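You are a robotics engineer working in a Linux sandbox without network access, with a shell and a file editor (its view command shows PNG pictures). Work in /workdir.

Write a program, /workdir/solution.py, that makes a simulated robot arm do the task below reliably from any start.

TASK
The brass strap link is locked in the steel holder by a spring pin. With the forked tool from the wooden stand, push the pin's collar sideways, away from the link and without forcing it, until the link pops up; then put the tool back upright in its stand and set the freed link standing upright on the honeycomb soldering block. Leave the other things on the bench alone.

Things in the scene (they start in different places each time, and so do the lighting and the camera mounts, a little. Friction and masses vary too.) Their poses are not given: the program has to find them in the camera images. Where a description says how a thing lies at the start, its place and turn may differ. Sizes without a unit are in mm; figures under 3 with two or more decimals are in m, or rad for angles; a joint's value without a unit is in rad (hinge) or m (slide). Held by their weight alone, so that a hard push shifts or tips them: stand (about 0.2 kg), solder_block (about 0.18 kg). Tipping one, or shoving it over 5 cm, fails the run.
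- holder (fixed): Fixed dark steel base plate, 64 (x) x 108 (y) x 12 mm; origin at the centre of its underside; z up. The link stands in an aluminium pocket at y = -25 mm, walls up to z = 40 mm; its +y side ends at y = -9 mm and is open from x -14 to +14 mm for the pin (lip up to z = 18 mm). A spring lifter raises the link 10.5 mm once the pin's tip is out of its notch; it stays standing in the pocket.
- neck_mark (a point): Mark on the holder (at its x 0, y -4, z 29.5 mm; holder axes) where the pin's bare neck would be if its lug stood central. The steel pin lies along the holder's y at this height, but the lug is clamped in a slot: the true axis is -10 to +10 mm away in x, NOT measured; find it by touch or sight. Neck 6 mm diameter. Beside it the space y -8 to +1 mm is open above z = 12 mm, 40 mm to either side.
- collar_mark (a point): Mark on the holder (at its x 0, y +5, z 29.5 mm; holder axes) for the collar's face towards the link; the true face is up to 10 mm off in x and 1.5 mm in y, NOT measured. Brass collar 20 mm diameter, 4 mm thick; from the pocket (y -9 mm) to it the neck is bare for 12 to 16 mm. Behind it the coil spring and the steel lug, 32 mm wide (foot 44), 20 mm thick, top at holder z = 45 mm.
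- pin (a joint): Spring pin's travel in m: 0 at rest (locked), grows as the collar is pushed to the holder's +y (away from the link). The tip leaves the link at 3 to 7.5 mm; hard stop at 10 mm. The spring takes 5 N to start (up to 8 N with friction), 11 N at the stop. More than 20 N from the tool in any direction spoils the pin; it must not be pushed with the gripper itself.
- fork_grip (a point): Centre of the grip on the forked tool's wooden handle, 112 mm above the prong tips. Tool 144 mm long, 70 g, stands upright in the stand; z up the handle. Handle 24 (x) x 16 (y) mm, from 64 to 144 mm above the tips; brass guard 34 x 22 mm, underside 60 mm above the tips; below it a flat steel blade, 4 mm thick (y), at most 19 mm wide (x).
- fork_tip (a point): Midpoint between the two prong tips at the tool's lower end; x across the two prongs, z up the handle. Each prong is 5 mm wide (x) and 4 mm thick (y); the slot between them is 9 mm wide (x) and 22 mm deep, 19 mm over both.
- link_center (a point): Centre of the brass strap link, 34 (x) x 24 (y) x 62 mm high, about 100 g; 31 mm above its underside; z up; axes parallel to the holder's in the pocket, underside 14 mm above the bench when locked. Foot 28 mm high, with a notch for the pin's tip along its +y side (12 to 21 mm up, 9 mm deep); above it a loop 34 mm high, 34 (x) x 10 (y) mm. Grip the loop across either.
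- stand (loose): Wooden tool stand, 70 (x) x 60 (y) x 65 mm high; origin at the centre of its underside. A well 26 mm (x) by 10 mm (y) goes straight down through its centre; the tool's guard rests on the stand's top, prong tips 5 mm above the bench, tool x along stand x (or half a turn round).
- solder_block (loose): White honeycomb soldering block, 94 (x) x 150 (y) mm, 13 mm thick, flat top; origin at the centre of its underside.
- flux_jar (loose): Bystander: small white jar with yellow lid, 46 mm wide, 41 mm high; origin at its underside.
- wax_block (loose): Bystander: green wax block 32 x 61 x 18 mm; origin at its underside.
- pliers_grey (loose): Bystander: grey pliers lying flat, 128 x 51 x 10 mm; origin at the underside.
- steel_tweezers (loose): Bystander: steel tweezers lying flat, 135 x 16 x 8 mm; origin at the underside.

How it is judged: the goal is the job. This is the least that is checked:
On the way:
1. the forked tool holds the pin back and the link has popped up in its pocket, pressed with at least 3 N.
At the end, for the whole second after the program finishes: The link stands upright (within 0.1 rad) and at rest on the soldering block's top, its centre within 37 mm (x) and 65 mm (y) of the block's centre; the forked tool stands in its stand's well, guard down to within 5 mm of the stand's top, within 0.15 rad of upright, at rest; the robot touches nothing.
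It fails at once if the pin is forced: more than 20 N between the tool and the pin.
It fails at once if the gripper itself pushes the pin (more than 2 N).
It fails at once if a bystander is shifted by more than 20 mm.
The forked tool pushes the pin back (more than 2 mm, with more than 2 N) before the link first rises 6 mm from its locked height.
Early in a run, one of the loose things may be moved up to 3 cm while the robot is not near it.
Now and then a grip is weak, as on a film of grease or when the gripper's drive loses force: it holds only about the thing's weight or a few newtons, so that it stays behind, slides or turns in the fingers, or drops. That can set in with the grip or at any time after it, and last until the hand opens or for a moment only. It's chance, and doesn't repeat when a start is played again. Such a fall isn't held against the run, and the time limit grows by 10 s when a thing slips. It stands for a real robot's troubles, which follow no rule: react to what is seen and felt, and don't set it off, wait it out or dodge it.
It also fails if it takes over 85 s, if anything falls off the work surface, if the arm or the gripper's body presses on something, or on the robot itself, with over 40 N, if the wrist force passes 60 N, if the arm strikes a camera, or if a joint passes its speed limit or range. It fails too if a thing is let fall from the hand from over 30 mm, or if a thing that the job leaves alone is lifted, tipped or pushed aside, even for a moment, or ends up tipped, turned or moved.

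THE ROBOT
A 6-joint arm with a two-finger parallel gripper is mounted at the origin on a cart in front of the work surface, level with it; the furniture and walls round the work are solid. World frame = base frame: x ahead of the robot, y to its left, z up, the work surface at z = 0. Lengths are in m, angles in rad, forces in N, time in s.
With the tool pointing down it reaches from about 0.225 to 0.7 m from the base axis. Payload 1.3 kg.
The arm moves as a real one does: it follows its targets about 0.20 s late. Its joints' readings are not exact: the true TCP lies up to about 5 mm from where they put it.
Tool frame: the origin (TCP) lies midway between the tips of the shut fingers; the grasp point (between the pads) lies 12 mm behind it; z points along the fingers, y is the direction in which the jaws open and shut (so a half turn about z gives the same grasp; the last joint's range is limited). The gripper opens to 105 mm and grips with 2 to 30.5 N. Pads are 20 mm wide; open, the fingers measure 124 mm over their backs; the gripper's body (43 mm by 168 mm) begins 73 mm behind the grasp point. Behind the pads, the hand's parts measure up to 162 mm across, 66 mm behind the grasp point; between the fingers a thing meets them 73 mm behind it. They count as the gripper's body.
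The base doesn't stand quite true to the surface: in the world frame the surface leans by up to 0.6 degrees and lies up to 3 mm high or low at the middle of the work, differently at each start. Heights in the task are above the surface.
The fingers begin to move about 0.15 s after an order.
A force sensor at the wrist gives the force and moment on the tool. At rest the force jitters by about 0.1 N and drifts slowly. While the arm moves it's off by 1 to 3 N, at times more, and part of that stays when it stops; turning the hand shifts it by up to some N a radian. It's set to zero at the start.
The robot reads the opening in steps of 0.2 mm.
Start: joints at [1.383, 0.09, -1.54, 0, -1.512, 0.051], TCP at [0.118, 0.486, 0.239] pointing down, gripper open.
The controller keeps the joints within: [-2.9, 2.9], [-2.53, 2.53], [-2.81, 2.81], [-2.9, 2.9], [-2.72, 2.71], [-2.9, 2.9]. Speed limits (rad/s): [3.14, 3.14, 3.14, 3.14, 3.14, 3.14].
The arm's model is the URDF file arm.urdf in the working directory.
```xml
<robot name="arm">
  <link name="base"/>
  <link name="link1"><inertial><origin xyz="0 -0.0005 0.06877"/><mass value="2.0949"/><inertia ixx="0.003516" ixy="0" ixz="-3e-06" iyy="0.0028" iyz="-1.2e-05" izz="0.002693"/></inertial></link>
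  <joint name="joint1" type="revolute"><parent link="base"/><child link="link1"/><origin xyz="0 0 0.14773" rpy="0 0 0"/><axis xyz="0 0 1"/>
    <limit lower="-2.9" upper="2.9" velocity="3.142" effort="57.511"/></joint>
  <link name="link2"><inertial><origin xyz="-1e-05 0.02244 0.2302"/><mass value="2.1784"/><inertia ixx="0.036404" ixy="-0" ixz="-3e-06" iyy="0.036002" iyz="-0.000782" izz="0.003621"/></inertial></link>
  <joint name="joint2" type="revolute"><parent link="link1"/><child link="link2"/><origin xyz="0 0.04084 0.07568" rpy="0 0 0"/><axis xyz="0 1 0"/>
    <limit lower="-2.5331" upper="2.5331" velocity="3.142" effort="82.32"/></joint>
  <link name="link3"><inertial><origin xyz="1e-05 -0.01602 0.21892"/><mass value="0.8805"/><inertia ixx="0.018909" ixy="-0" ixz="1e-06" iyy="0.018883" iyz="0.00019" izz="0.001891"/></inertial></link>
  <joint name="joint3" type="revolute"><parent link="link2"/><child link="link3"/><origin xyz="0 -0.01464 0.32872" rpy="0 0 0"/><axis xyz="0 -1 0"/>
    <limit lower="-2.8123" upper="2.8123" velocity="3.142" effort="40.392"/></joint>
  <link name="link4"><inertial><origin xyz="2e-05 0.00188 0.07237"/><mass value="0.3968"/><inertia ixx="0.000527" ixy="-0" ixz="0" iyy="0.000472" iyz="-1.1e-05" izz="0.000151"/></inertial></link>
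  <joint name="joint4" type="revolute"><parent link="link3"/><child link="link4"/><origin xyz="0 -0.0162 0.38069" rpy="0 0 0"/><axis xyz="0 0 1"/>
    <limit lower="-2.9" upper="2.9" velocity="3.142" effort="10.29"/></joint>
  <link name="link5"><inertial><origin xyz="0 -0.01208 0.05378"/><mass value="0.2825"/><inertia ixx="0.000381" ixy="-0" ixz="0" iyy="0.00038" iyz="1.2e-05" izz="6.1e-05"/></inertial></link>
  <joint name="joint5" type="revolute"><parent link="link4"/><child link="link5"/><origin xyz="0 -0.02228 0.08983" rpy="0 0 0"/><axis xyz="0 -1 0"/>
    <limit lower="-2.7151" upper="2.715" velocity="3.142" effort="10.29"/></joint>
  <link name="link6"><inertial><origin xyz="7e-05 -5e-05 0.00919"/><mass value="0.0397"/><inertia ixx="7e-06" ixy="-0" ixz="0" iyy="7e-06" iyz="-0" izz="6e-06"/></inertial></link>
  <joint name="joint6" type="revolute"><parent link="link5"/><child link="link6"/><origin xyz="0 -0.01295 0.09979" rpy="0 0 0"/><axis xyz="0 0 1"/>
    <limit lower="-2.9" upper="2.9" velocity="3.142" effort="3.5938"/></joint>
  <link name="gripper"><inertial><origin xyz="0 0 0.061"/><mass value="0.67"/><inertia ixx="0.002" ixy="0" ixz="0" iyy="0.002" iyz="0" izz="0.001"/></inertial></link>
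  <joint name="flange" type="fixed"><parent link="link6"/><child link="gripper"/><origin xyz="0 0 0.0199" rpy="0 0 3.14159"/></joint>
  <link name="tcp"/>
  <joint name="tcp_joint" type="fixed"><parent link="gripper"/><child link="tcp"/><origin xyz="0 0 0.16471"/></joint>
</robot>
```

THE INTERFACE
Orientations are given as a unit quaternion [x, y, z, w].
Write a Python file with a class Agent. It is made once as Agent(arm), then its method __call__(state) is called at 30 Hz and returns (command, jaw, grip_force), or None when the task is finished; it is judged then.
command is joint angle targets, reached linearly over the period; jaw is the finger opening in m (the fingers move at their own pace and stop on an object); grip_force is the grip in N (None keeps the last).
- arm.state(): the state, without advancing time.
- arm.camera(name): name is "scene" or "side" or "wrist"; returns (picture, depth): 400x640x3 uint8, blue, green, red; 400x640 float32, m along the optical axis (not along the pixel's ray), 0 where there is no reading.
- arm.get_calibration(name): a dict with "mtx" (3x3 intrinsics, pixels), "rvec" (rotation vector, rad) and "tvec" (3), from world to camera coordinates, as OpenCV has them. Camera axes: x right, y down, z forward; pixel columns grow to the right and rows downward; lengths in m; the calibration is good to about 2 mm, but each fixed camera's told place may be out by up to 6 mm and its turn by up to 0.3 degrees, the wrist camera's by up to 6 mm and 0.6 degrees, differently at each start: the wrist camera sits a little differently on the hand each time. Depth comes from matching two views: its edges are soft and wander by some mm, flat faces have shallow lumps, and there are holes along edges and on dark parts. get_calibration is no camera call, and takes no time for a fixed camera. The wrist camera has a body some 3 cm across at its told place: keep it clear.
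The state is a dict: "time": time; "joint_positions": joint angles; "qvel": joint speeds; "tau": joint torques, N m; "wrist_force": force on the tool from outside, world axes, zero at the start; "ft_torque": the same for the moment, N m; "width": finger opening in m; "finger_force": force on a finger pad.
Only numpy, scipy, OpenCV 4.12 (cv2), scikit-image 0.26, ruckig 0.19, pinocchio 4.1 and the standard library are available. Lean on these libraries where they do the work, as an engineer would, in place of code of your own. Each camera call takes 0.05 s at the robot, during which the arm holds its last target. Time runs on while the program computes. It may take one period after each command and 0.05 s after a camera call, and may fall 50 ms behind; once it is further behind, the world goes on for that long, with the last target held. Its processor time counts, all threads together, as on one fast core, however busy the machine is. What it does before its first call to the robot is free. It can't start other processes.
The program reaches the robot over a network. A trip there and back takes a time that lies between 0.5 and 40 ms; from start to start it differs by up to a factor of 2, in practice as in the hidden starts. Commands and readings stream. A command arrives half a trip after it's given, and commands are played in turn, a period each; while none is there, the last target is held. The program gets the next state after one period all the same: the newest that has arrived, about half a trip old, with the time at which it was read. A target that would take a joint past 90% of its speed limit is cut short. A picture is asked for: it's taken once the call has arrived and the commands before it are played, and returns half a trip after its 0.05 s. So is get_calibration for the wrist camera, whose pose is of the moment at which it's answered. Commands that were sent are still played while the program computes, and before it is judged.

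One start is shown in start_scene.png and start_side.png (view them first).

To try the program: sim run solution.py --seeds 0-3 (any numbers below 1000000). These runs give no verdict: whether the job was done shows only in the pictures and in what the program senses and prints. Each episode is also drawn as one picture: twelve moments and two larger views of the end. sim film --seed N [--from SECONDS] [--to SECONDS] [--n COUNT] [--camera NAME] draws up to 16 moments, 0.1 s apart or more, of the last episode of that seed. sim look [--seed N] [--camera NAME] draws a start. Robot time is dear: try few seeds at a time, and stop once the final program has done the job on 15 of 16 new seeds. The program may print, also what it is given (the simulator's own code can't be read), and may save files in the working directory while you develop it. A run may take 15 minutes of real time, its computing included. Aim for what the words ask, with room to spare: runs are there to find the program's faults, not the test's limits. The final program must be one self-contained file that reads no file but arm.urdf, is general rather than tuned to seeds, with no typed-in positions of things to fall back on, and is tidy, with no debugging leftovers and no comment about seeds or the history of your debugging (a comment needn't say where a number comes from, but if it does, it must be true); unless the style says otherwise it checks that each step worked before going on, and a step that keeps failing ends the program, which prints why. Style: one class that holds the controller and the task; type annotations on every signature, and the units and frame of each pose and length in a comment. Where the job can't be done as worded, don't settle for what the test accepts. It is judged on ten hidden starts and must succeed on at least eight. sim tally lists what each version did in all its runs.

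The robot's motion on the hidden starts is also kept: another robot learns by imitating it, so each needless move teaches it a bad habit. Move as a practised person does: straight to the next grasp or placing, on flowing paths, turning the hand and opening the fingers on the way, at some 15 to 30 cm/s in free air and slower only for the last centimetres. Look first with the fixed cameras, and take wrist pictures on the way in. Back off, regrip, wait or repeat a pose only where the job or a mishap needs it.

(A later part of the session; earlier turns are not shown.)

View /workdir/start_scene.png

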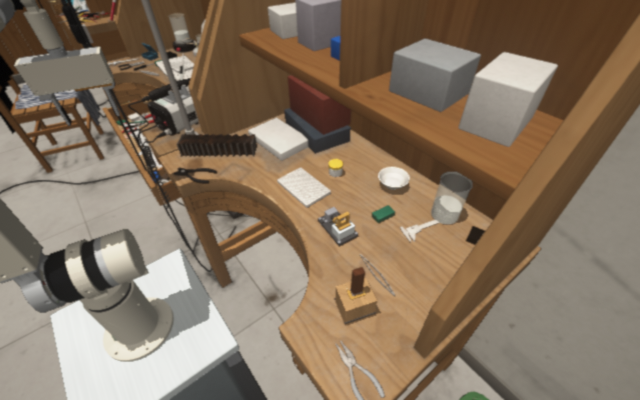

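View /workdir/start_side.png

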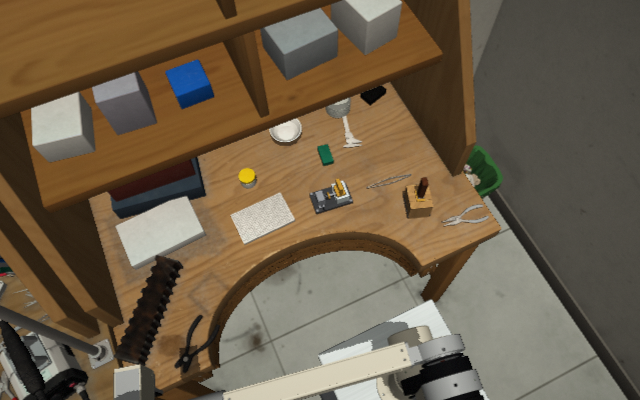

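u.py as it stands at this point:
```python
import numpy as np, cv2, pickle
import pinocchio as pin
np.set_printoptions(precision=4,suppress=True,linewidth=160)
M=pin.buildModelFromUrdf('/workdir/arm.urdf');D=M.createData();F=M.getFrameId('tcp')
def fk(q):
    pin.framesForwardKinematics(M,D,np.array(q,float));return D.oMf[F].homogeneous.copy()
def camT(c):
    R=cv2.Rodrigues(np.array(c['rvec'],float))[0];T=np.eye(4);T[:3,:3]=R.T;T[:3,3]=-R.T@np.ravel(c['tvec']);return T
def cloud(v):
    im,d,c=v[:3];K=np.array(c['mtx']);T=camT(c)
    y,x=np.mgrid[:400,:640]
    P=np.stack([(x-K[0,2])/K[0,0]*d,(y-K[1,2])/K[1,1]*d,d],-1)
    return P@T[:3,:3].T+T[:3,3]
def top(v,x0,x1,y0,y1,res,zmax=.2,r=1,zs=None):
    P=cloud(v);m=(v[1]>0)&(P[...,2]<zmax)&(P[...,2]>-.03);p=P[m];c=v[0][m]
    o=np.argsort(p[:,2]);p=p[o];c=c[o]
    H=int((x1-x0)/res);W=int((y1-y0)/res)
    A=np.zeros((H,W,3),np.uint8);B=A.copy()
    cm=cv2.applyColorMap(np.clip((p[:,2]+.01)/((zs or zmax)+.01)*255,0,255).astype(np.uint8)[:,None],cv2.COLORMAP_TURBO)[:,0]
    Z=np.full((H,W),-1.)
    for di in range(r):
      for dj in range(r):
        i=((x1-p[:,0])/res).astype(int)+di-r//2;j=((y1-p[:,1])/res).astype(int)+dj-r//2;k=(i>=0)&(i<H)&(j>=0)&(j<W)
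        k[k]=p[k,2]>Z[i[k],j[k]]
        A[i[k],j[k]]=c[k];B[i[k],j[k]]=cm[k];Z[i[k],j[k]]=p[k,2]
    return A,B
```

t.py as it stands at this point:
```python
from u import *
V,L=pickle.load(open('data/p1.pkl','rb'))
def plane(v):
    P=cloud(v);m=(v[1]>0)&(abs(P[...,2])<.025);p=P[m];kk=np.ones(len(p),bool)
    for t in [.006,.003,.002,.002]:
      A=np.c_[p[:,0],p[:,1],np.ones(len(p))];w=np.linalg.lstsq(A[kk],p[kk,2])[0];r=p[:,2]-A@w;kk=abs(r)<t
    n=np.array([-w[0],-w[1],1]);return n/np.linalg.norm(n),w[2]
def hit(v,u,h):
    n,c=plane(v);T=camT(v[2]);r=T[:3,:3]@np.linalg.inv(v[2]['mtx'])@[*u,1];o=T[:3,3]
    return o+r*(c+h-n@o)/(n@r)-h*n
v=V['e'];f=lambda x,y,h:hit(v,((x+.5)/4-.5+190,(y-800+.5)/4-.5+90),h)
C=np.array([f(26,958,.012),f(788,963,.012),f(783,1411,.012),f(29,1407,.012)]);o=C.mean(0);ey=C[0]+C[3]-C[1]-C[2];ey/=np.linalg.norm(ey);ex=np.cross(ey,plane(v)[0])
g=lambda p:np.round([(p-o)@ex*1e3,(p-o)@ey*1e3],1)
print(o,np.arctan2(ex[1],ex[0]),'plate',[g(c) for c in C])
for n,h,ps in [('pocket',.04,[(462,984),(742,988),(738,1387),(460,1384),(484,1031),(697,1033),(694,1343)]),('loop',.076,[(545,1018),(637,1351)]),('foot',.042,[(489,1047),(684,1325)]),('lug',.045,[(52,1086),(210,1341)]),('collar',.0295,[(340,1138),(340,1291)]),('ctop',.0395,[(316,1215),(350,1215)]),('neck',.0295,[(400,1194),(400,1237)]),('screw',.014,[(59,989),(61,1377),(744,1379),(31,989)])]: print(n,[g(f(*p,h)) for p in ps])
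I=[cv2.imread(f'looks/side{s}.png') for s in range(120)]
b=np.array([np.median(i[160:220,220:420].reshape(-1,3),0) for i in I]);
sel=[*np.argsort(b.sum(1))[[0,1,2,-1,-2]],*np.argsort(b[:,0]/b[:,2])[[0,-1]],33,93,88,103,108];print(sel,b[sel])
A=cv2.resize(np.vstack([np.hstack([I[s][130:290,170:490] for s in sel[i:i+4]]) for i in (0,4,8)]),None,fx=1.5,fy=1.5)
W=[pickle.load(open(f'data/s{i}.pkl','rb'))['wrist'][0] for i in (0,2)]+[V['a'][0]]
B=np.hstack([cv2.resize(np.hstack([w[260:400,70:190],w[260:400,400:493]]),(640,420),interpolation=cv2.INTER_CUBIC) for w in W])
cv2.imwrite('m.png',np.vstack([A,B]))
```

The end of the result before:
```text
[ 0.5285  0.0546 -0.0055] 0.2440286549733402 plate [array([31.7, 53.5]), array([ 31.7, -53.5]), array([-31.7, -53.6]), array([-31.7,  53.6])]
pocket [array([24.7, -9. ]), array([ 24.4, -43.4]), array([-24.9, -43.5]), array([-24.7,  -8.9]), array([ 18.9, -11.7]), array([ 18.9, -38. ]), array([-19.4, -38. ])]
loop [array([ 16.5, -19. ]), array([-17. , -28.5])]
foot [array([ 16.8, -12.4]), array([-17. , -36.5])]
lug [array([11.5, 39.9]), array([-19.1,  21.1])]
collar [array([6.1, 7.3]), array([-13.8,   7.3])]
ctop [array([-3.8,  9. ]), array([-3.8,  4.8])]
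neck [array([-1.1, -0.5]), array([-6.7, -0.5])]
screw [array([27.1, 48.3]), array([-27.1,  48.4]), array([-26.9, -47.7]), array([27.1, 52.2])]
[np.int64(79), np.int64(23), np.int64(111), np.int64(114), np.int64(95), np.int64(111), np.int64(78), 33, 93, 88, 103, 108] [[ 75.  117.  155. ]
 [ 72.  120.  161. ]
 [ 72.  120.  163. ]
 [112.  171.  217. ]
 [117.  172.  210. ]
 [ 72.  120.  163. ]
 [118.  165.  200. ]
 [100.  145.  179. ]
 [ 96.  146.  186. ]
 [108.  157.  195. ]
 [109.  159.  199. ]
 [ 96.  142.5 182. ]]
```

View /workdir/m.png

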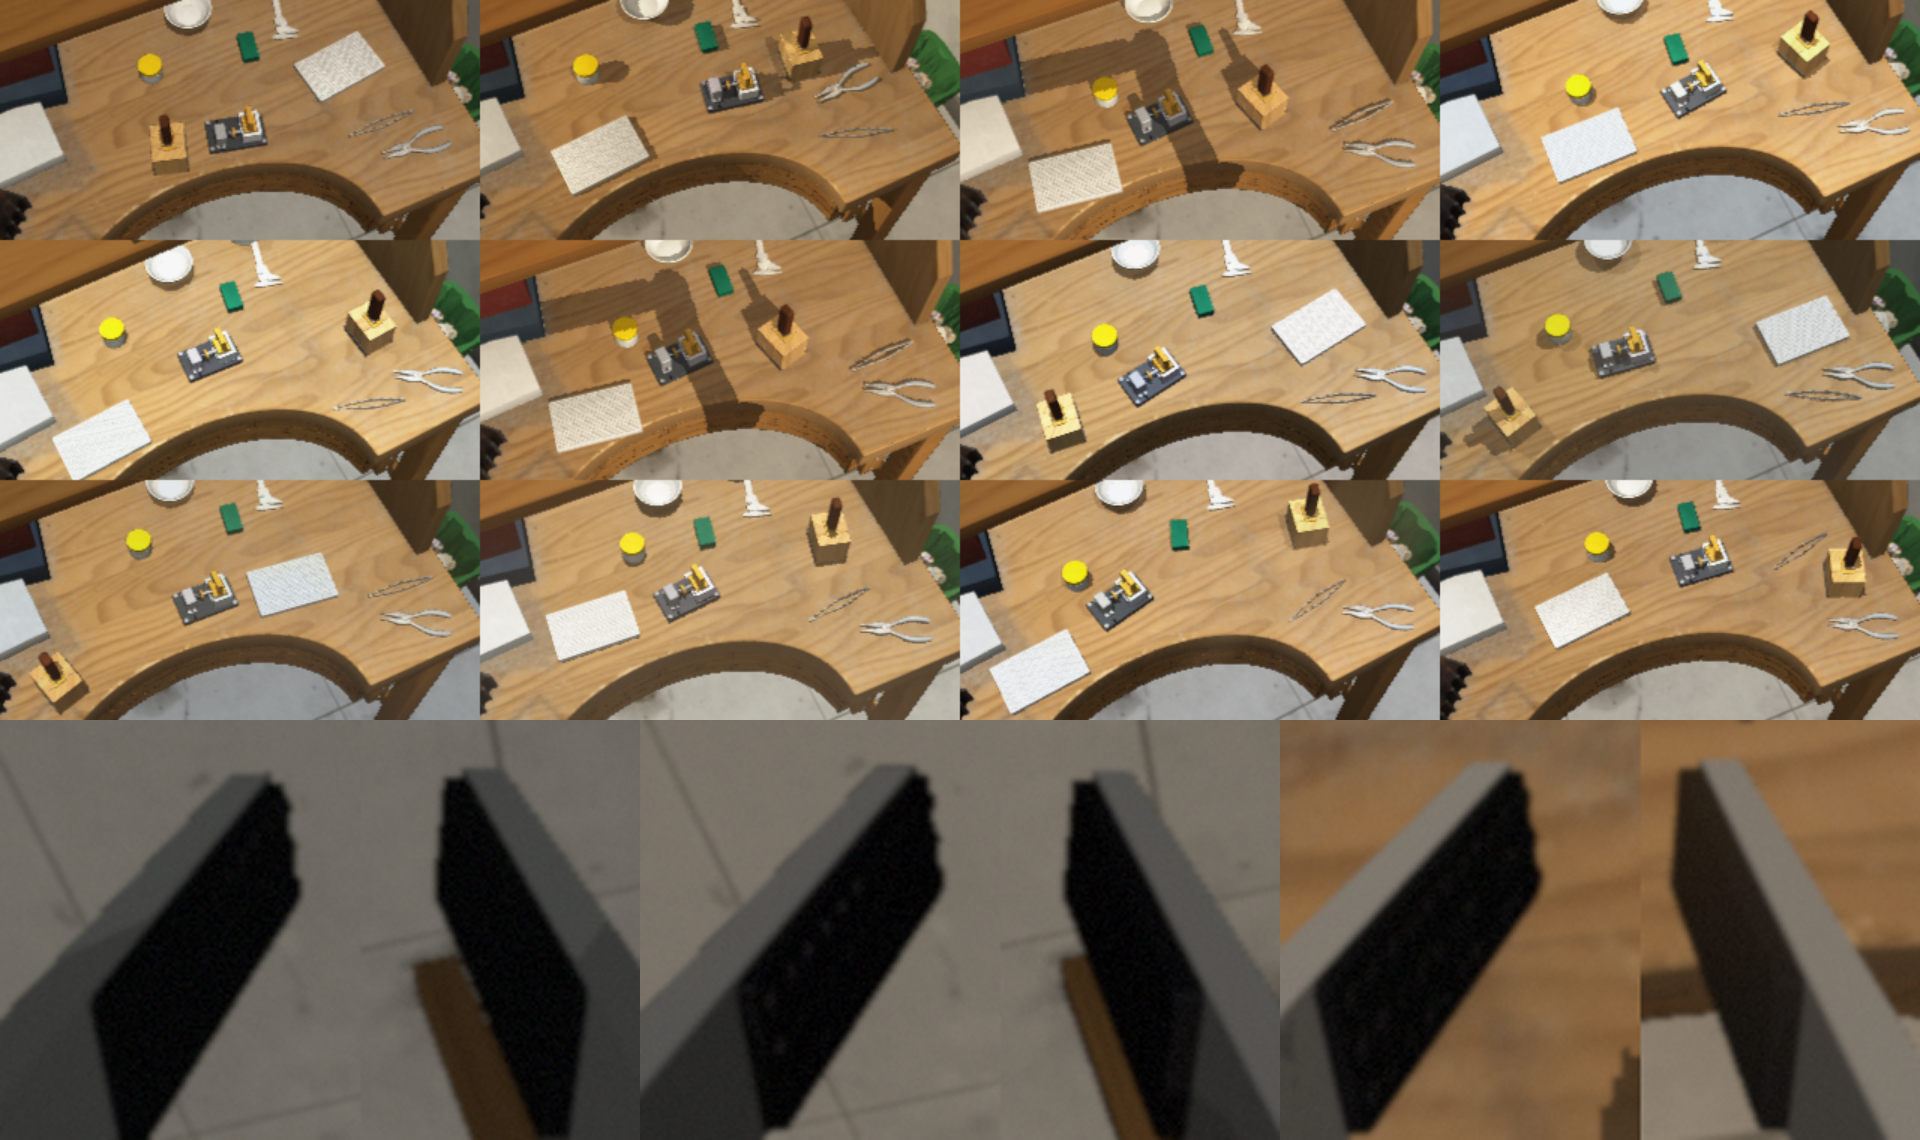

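```bash
cd /workdir; mkdir -p src; cat > src/a_head.py <<'E'
"""Free the strap link with the forked tool, put the tool back, stand the link on the block.

Lengths are in m, angles in rad, forces in N and times in s, unless a comment says otherwise.
A pose is a 4x4 matrix; poses and points are in the world frame unless a comment names another.
The hand frame is the TCP frame. The tool's origin is the fork tip; every other thing's origin
is the centre of its underside.
"""
import itertools
from collections.abc import Generator, Iterable, Sequence
from types import SimpleNamespace
from typing import Any

import cv2
import numpy as np
import pinocchio as pin
import ruckig
from scipy import ndimage
from scipy.spatial import cKDTree
from scipy.spatial.transform import Rotation

Array = np.ndarray
Shape = list[Array]  # convex parts as corner points (m, own frame); earlier parts hide later ones
View = SimpleNamespace  # a picture and what is derived from it, see make_view
Steps = Generator[None, None, Any]  # yields once per control period


def box(x: float, y: tuple[float, float], z: tuple[float, float], radius: float = 0.0) -> Array:
    """Corners (m) of a box from its half width, y range, z range and edge radius (all mm)."""
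    corners = np.array(list(itertools.product((-x, x), y, z)), float)
    if radius:
        outward = np.sign(corners - corners.mean(0))[:, None]
        fan = np.array(list(itertools.product((0, 1), repeat=3))[1:], float)
        fan /= np.linalg.norm(fan, axis=1, keepdims=True)
        corners = (corners[:, None] + radius * outward * (fan - 1)).reshape(-1, 3)
    return corners / 1000


def rod(radius: float, y: tuple[float, float]) -> Array:
    """Rim points (m) of a cylinder along the y axis from its radius and y range (mm)."""
    turns = np.linspace(0, 2 * np.pi, 24, endpoint=False)
    return np.array([(radius * np.cos(a), end, radius * np.sin(a)) for a in turns for end in y]) / 1000


# A box of no height is a top face, whose rim shows as an edge too.
TOOL = [box(12, (-8, 8), (67, 144), 3), box(17, (-11, 11), (60, 64))]
STAND = [box(35, (-30, 30), (65, 65)), box(35, (-30, 30), (0, 65))]
LINK = [box(17, (-5, 5), (28, 62)), box(17, (-12, 12), (28, 28))]
HOLDER = [box(25, (-44, -9), (40, 40)), box(25, (-44, -9), (12, 40)), box(32, (-54, 54), (0, 12))]
PIN = [rod(10, (0, 4)), rod(3, (-16, 0))]  # origin: centre of the collar's face towards the link
PAD = np.vstack([box(7.5, (0, 1.5), (0, 0)), box(10, (0, 1.5), (-42, -42))])  # hand frame, jaws shut

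E
cat > src/c_vision.py <<'E'

def pose_at(x: float = 0.0, y: float = 0.0, z: float = 0.0,
            yaw: float = 0.0, pitch: float = 0.0, roll: float = 0.0) -> Array:
    """Pose from a position and Z-Y-X Euler angles."""
    pose = np.eye(4)
    pose[:3, :3] = pin.rpy.rpyToMatrix(float(roll), float(pitch), float(yaw))
    pose[:3, 3] = x, y, z
    return pose


def apply(pose: Array, points: Array) -> Array:
    """Points given in the frame of `pose`, in its parent frame."""
    return points @ pose[:3, :3].T + pose[:3, 3]


def yaw_of(pose: Array) -> float:
    """Heading of a pose's x axis."""
    return float(np.arctan2(pose[1, 0], pose[0, 0]))


def level(pose: Array, height: float = 0.0) -> Array:
    """The pose set upright about the point `height` up its own z axis."""
    x, y, z = apply(pose, np.array([0, 0, height]))
    return pose_at(x, y, z - height, yaw_of(pose))


def make_view(picture: Array, depth: Array, mtx: Array, camera: Array) -> View:
    """Add to a picture from the pose `camera` its points, the bench's plane and colour classes."""
    rows, columns = np.ogrid[:depth.shape[0], :depth.shape[1]]
    local = cv2.merge([depth * np.float32((columns - mtx[0, 2]) / mtx[0, 0]),
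                       depth * np.float32((rows - mtx[1, 2]) / mtx[1, 1]), depth])
    points = cv2.transform(local, camera[:3])
    sparse = points[::5, ::5].reshape(-1, 3)
    design = np.c_[sparse[:, :2], np.ones(len(sparse))]
    plane = np.zeros(3)  # the bench is z = plane . (x, y, 1)
    for band in (0.025, 0.008, 0.004, 0.003, 0.002):
        on_bench = (abs(sparse[:, 2] - design @ plane) < band) & (np.hypot(*sparse[:, :2].T) > REACH[0])
        plane = np.linalg.lstsq(design[on_bench], sparse[on_bench, 2], rcond=None)[0]
    height = cv2.transform(points, np.array([[-plane[0], -plane[1], 1, -plane[2]]]))
    height[depth == 0] = np.nan
    picture = picture.astype(np.float32)
    wood = np.median(picture[::5, ::5].reshape(-1, 3)[on_bench], axis=0)
    blue, green, red = (channel / mean for channel, mean in zip(cv2.split(picture), wood))
    return View(picture=picture, depth=depth, mtx=mtx, camera=camera, points=points, plane=plane,
                height=height, grey=blue > 1.35 * red, brass=(blue < 0.7 * green) & (green > 0.9 * red),
                brown=(green < 0.85 * red) & (green < 0.55))


def on_bench(view: View, x: float, y: float, yaw: float) -> Array:
    """Pose of a thing standing on the bench, as the bench lies in this view."""
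    slope_x, slope_y, _ = view.plane
    return pose_at(x, y, view.plane @ (x, y, 1), 0, -slope_x, slope_y) @ pose_at(yaw=yaw)


def project(view: View, points: Array) -> tuple[Array, Array]:
    """Pixels and depths of points."""
    rays = apply(np.linalg.inv(view.camera), points) @ view.mtx.T
    return rays[..., :2] / rays[..., 2:], rays[..., 2]


def sample(image: Array, pixels: Array, method: int = cv2.INTER_LINEAR) -> Array:
    """Image values at a two-dimensional array of pixels."""
    return cv2.remap(image, pixels.astype(np.float32), None, method, borderMode=cv2.BORDER_REPLICATE)


def outline(view: View, shape: Shape, pose: Array, cover: Sequence[Array] = ()) -> tuple[Array, Array]:
    """Points (own frame) on a shape's visible outline, and its normals in the picture.

    `cover` holds convex parts (world frame) that stand in front of the shape.
    """
    points, normals, hulls = [], [], []
    for index, corners in enumerate([*cover, *(apply(pose, part) for part in shape)]):
        pixels = project(view, corners)[0]
        ring = cv2.convexHull(pixels.astype(np.float32), returnPoints=False).ravel()
        after = np.roll(ring, -1)
        sides = pixels[after] - pixels[ring]
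        lengths = np.linalg.norm(sides, axis=1)
        outward = sides[:, ::-1] * (1, -1) / lengths[:, None]
        if index >= len(cover):
            along = np.r_[0, np.cumsum(lengths)]
            spots = np.interp(np.arange(0, along[-1], max(1.5, along[-1] / 90)), along, np.arange(len(along)))
            side = spots.astype(int)
            rim = corners[ring[side]] + (spots - side)[:, None] * (corners[after[side]] - corners[ring[side]])
            seen, depth = project(view, rim)
            measured = sample(view.depth, seen[None], cv2.INTER_NEAREST)[0]
            visible = (measured == 0) | (measured > 0.85 * depth)
            visible &= ((seen > 3) & (seen < np.array(view.depth.shape[::-1]) - 4)).all(1)
            for hull_normals, offsets in hulls:
                visible &= (seen @ hull_normals.T - offsets).max(1) > 2
            points.append(rim[visible])
            normals.append(outward[side[visible]])
        hulls.append((outward, (outward * pixels[ring]).sum(1)))
    return apply(np.linalg.inv(pose), np.vstack(points)), np.vstack(normals)


def contrast(inner: Array, outer: Array) -> Array:
    """How unlike two colours are; a change of hue counts for more than one of shade."""
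    change = (outer - inner) / (outer + inner + 20)
    blue, green, red = np.moveaxis(change, -1, 0)
    return abs(blue + green + red) / 3 + abs(red - blue) + abs(red - green)


def search(view: View, shape: Shape, poses: Iterable[Array], shifts: Array,
           cover: Sequence[Array] = ()) -> Array:
    """Of all poses, each moved by all shifts (own frame), the one whose outline lies best on edges."""
    scored = []
    for pose in poses:
        points, normals = outline(view, shape, pose, cover)
        if len(points) < 10:
            scored.append((0.0, pose))
            continue
        stride = 1 + len(points) // 100
        pixels = project(view, apply(pose, points[::stride] + shifts[:, None]))[0]
        across = 2 * normals[::stride]
        edges = contrast(sample(view.picture, pixels - across), sample(view.picture, pixels + across))
        scores = np.minimum(edges, 0.2).mean(1)
        scored.append((scores.max(), pose @ pose_at(*shifts[scores.argmax()])))
    return max(scored, key=lambda entry: entry[0])[1]


def grid(step: float, x: float = 0.0, y: float = 0.0, z: float = 0.0) -> Array:
    """Shifts `step` apart out to the given distances along each axis."""
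    axes = (step * np.arange(-round(span / step), round(span / step) + 1) for span in (x, y, z))
    return np.array(list(itertools.product(*axes)))


def fit(view: View, shape: Shape, pose: Array, free: Sequence[int],
        cover: Sequence[Array] = ()) -> tuple[Array, float]:
    """Pull a shape's outline onto the nearest edges along the `free` arguments of pose_at.

    Returns the pose and the share of the outline that then lies on an edge.
    """
    offsets = np.arange(-5, 5.01, 0.5)  # pixels along the normal
    basis = np.eye(6)[list(free)]
    support = 0.0
    points, normals = outline(view, shape, pose, cover)
    if len(points) < 10:
        return pose, support
    rows = np.arange(len(points))
    for spread in (2.0, 1.5, 1.0, 0.7, 0.7):  # pixels
        pixels = project(view, apply(pose, points))[0]
        profile = sample(view.picture, pixels[:, None] + offsets[:, None] * normals[:, None])
        slope = np.linalg.norm(profile[:, 4:] - profile[:, :-4], axis=2)
        peaks = (slope[:, 1:-1] >= slope[:, :-2]) & (slope[:, 1:-1] > slope[:, 2:])
        merit = peaks * np.sqrt(slope[:, 1:-1]) * np.exp(-(offsets[3:-3] / (3 * spread)) ** 2)
        best = merit.argmax(1)
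        before, top, after = (slope[rows, best + k] for k in range(3))
        found = peaks[rows, best] & (top > EDGE_STEP)
        error = offsets[best + 3] + 0.25 * (after - before) / np.maximum(2 * top - before - after, 1e-3)
        jacobian = np.stack([((project(view, apply(pose @ pose_at(*(1e-4 * axis)), points))[0] - pixels)
                              * normals).sum(1) / 1e-4 for axis in basis], axis=1)
        weight = found / (1 + (error / spread / 1.5) ** 2)
        step = np.linalg.lstsq(jacobian * weight[:, None], error * weight, rcond=1e-4)[0]
        pose = pose @ pose_at(*(step @ basis))
        support = float(np.mean(found & (abs(error - jacobian @ step) < 1.5)))
    return pose, support


def blobs(view: View, mask: Array) -> list[Array]:
    """The points of a mask that lie within the arm's reach, grouped by their place on the bench."""
    points = view.points[mask]
    distance = np.hypot(points[:, 0], points[:, 1])
    points = points[(distance > REACH[0]) & (distance < REACH[1])]
    cell = 0.004
    cells = tuple(((points[:, :2] + REACH[1]) / cell).astype(int).T)
    occupied = np.zeros((int(2 * REACH[1] / cell) + 1,) * 2, np.uint8)
    occupied[cells] = 1
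    labels = cv2.connectedComponents(cv2.dilate(occupied, np.ones((2, 2), np.uint8)))[1][cells]
    return [points[labels == label] for label in np.flatnonzero(np.bincount(labels) >= 20)]


def find_plate(view: View, size: tuple[float, float], heights: tuple[float, float]) -> Array | None:
    """Rough pose of the grey or white plate of this size (x, y), seen between these heights."""
    mask = cv2.morphologyEx(view.grey.astype(np.uint8), cv2.MORPH_OPEN, np.ones((3, 3), np.uint8)) > 0
    best, least = None, 0.025
    for points in blobs(view, mask & (view.height > heights[0]) & (view.height < heights[1])):
        centre, sides, angle = cv2.minAreaRect(points[:, :2] * 1000)
        misfit = abs(np.sort(sides) / 1000 - size).max()
        if misfit < least:
            yaw = np.radians((angle + (90 if sides[0] < sides[1] else 0)) % 180 - 90)
            best, least = on_bench(view, centre[0] / 1000, centre[1] / 1000, yaw), misfit
    return best


def locate(view: View, shape: Shape, guess: Array, span: float, turns: Iterable[float]) -> tuple[Array, float]:
    """Pose and edge support of a thing on the bench within `span` of a guess, turned by one of `turns`."""
    pixel = np.linalg.norm(guess[:3, 3] - view.camera[:3, 3]) / view.mtx[0, 0]  # m on the bench
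    poses = [on_bench(view, *guess[:2, 3], yaw_of(guess) + turn) for turn in turns]
    return fit(view, shape, search(view, shape, poses, grid(min(3 * pixel, 0.003), span, span)), ON_PLANE)


def find_handles(view: View) -> list[Array]:
    """Places (x, y) of slim things that stand as high as the tool's handle does in its stand."""
    tall = blobs(view, view.brown & (view.height > 0.085) & (view.height < 0.16))
    return [np.median(points[:, :2], axis=0) for points in tall if points[:, :2].std(0).max() < 0.016]

E
cat > src/b_const.py <<'E'
REACH=(.25,.68);EDGE_STEP=8;ON_PLANE=(0,1,3)
E
cat > t.py <<'E'
from u import *
import time
for f in 'a_head b_const c_vision'.split(): exec(open(f'src/{f}.py').read())
mv=lambda v:make_view(v[0],v[1],np.array(v[2]['mtx']),camT(v[2]))
exec(open('draw.py').read())
ST=[p+[0,0,.005] for p in TOOL]+STAND;HO=[p+[0,-.025,.014] for p in LINK]+HOLDER
o=[]
for i in range(8):
  d=pickle.load(open(f'data/s{i}.pkl','rb'));row=[]
  for c in ('scene','side'):
    t=time.process_time();v=mv(d[c]);t1=time.process_time();hs=find_handles(v);b=find_plate(v,(.094,.15),(.003,.022));h=find_plate(v,(.064,.108),(-.005,.05))
    s,ss=locate(v,ST,pose_at(*hs[0]),.012,np.arange(-1.5,1.6,.15));h2,sh=locate(v,HO,h,.009,[-.15,0,.15,np.pi-.15,np.pi,np.pi+.15])
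    print(i,c,np.array(hs),s[:2,3],round(yaw_of(s),2),round(ss,2),'|',h[:2,3],round(yaw_of(h),2),h2[:2,3],round(yaw_of(h2),2),round(sh,2),'|',b if b is None else b[:2,3],round(t1-t,3),round(time.process_time()-t,3))
    row+=[draw(v,[(ST,s)],240),draw(v,[(HO,h2)],240)]
  o.append(np.hstack(row))
cv2.imwrite('m.png',np.vstack([np.hstack(o[i:i+2]) for i in range(0,8,2)]))
V,L=pickle.load(open('data/p1.pkl','rb'));o=[]
for k in 'ab':
  v=mv(V[k]);hs=find_handles(v);s,ss=locate(v,ST,pose_at(*hs[0]),.012,np.arange(-.4,.4,.05));t,st=fit(v,TOOL,s@pose_at(z=.005),ON_PLANE);print(hs,s[:3,3],yaw_of(s),ss,(np.linalg.inv(s)@t)[:3,3],yaw_of(t),st);o.append(draw(v,[(ST,s)],480))
for k in 'abcdef':
  v=mv(V[k]);h,sh=locate(v,HO,pose_at(.535,.05,0,.2),.015,np.arange(-.1,.11,.05));cov=[apply(h,p) for p in HO[:3]]
  p=search(v,PIN,[h@pose_at(0,.005,.0295)],grid(.001,.011,.002),cov);p,sp=fit(v,PIN,p,(0,1),cov);print(k,h[:3,3],yaw_of(h),sh,(np.linalg.inv(h)@p)[:3,3]*1e3,sp);o.append(draw(v,[(HO,h),(PIN,p,cov)],480))
for i in range(8):
  d=pickle.load(open(f'data/s{i}.pkl','rb'));v=mv(d['wrist']);T=fk(d['state']['joint_positions']);P=[(PAD+[0,.0525,0])*[1,s,1] for s in (1,-1)]
  p=search(v,P,[T],grid(.0015,.0075,.0075,.006));p,sp=fit(v,P,p,(0,1,2));print((np.linalg.inv(T)@p)[:3,3]*1e3,sp)
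  if i<4:o.append(draw(v,[(P[i%2:i%2+1],p)],480))
cv2.imwrite('m2.png',np.vstack([np.hstack(o[i:i+4]) for i in range(0,12,4)]))
E
cat > draw.py <<'E'
def draw(v,items,S):
    px=np.vstack([project(v,apply(it[1],outline(v,*it)[0]))[0] for it in items])
    if not len(px): return cv2.resize(v.picture.astype(np.uint8),(S,S))
    c=(px.min(0)+px.max(0))/2;k=S/(np.ptp(px,axis=0).max()*1.15+6)
    im=cv2.warpAffine(v.picture,np.array([[k,0,S/2-k*c[0]],[0,k,S/2-k*c[1]]]),(S,S),flags=cv2.INTER_CUBIC).clip(0,255).astype(np.uint8)
    for p in (px-c)*k+S/2: cv2.circle(im,tuple(np.round(p).astype(int).tolist()),1,(0,255,0),-1)
    return im
E
OMP_NUM_THREADS=1 python t.py
```

View /workdir/m.png

View /workdir/m2.png

```text
0 scene [[ 0.4837 -0.3233]] [ 0.4851 -0.3212] -0.25 0.98 | [ 0.5068 -0.0588] -0.19 [ 0.5078 -0.0647] -0.26 0.92 | [0.5306 0.1612] 0.009 0.046
0 side [[ 0.4908 -0.3151]] [ 0.4904 -0.3156] -0.25 0.97 | [ 0.5156 -0.0574] -0.22 [ 0.5116 -0.0561] -0.24 0.95 | [0.5335 0.1692] 0.009 0.042
1 scene [[0.5153 0.1853]] [0.5173 0.1908] -0.23 0.94 | [0.5417 0.0518] 0.24 [0.539  0.0517] 0.21 0.88 | [ 0.469  -0.1913] 0.01 0.045
1 side [[0.5084 0.1888]] [0.5128 0.1871] -0.2 0.96 | [0.534  0.0493] 0.26 [0.5334 0.0502] 0.22 0.95 | [ 0.4619 -0.1972] 0.004 0.038
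2 scene [[ 0.4917 -0.2796]] [ 0.5009 -0.2732] 0.04 0.97 | [ 0.3177 -0.2818] -0.04 [ 0.3195 -0.2768] -0.15 0.47 | [0.5336 0.1842] 0.007 0.044
2 side [[ 0.5117 -0.2678]] [ 0.5134 -0.2708] 0.03 0.98 | [ 0.5515 -0.0157] -0.11 [ 0.5493 -0.0148] -0.21 0.94 | [0.5444 0.184 ] 0.005 0.04
3 scene [[0.4654 0.2584]] [0.4714 0.2631] 0.21 0.97 | [0.5519 0.0555] 0.06 [0.5466 0.053 ] 0.0 0.85 | [ 0.5057 -0.1211] 0.007 0.039
3 side [[0.4718 0.2615]] [0.4749 0.2613] 0.2 0.99 | [0.5515 0.051 ] 0.01 [0.5503 0.0507] 0.04 0.94 | [ 0.5066 -0.1282] 0.005 0.041
Traceback (most recent call last):
  File "/workdir/t.py", line 12, in <module>
    s,ss=locate(v,ST,pose_at(*hs[0]),.012,np.arange(-1.5,1.6,.15));h2,sh=locate(v,HO,h,.009,[-.15,0,.15,np.pi-.15,np.pi,np.pi+.15])
                              ~~^^^
IndexError: list index out of range
```

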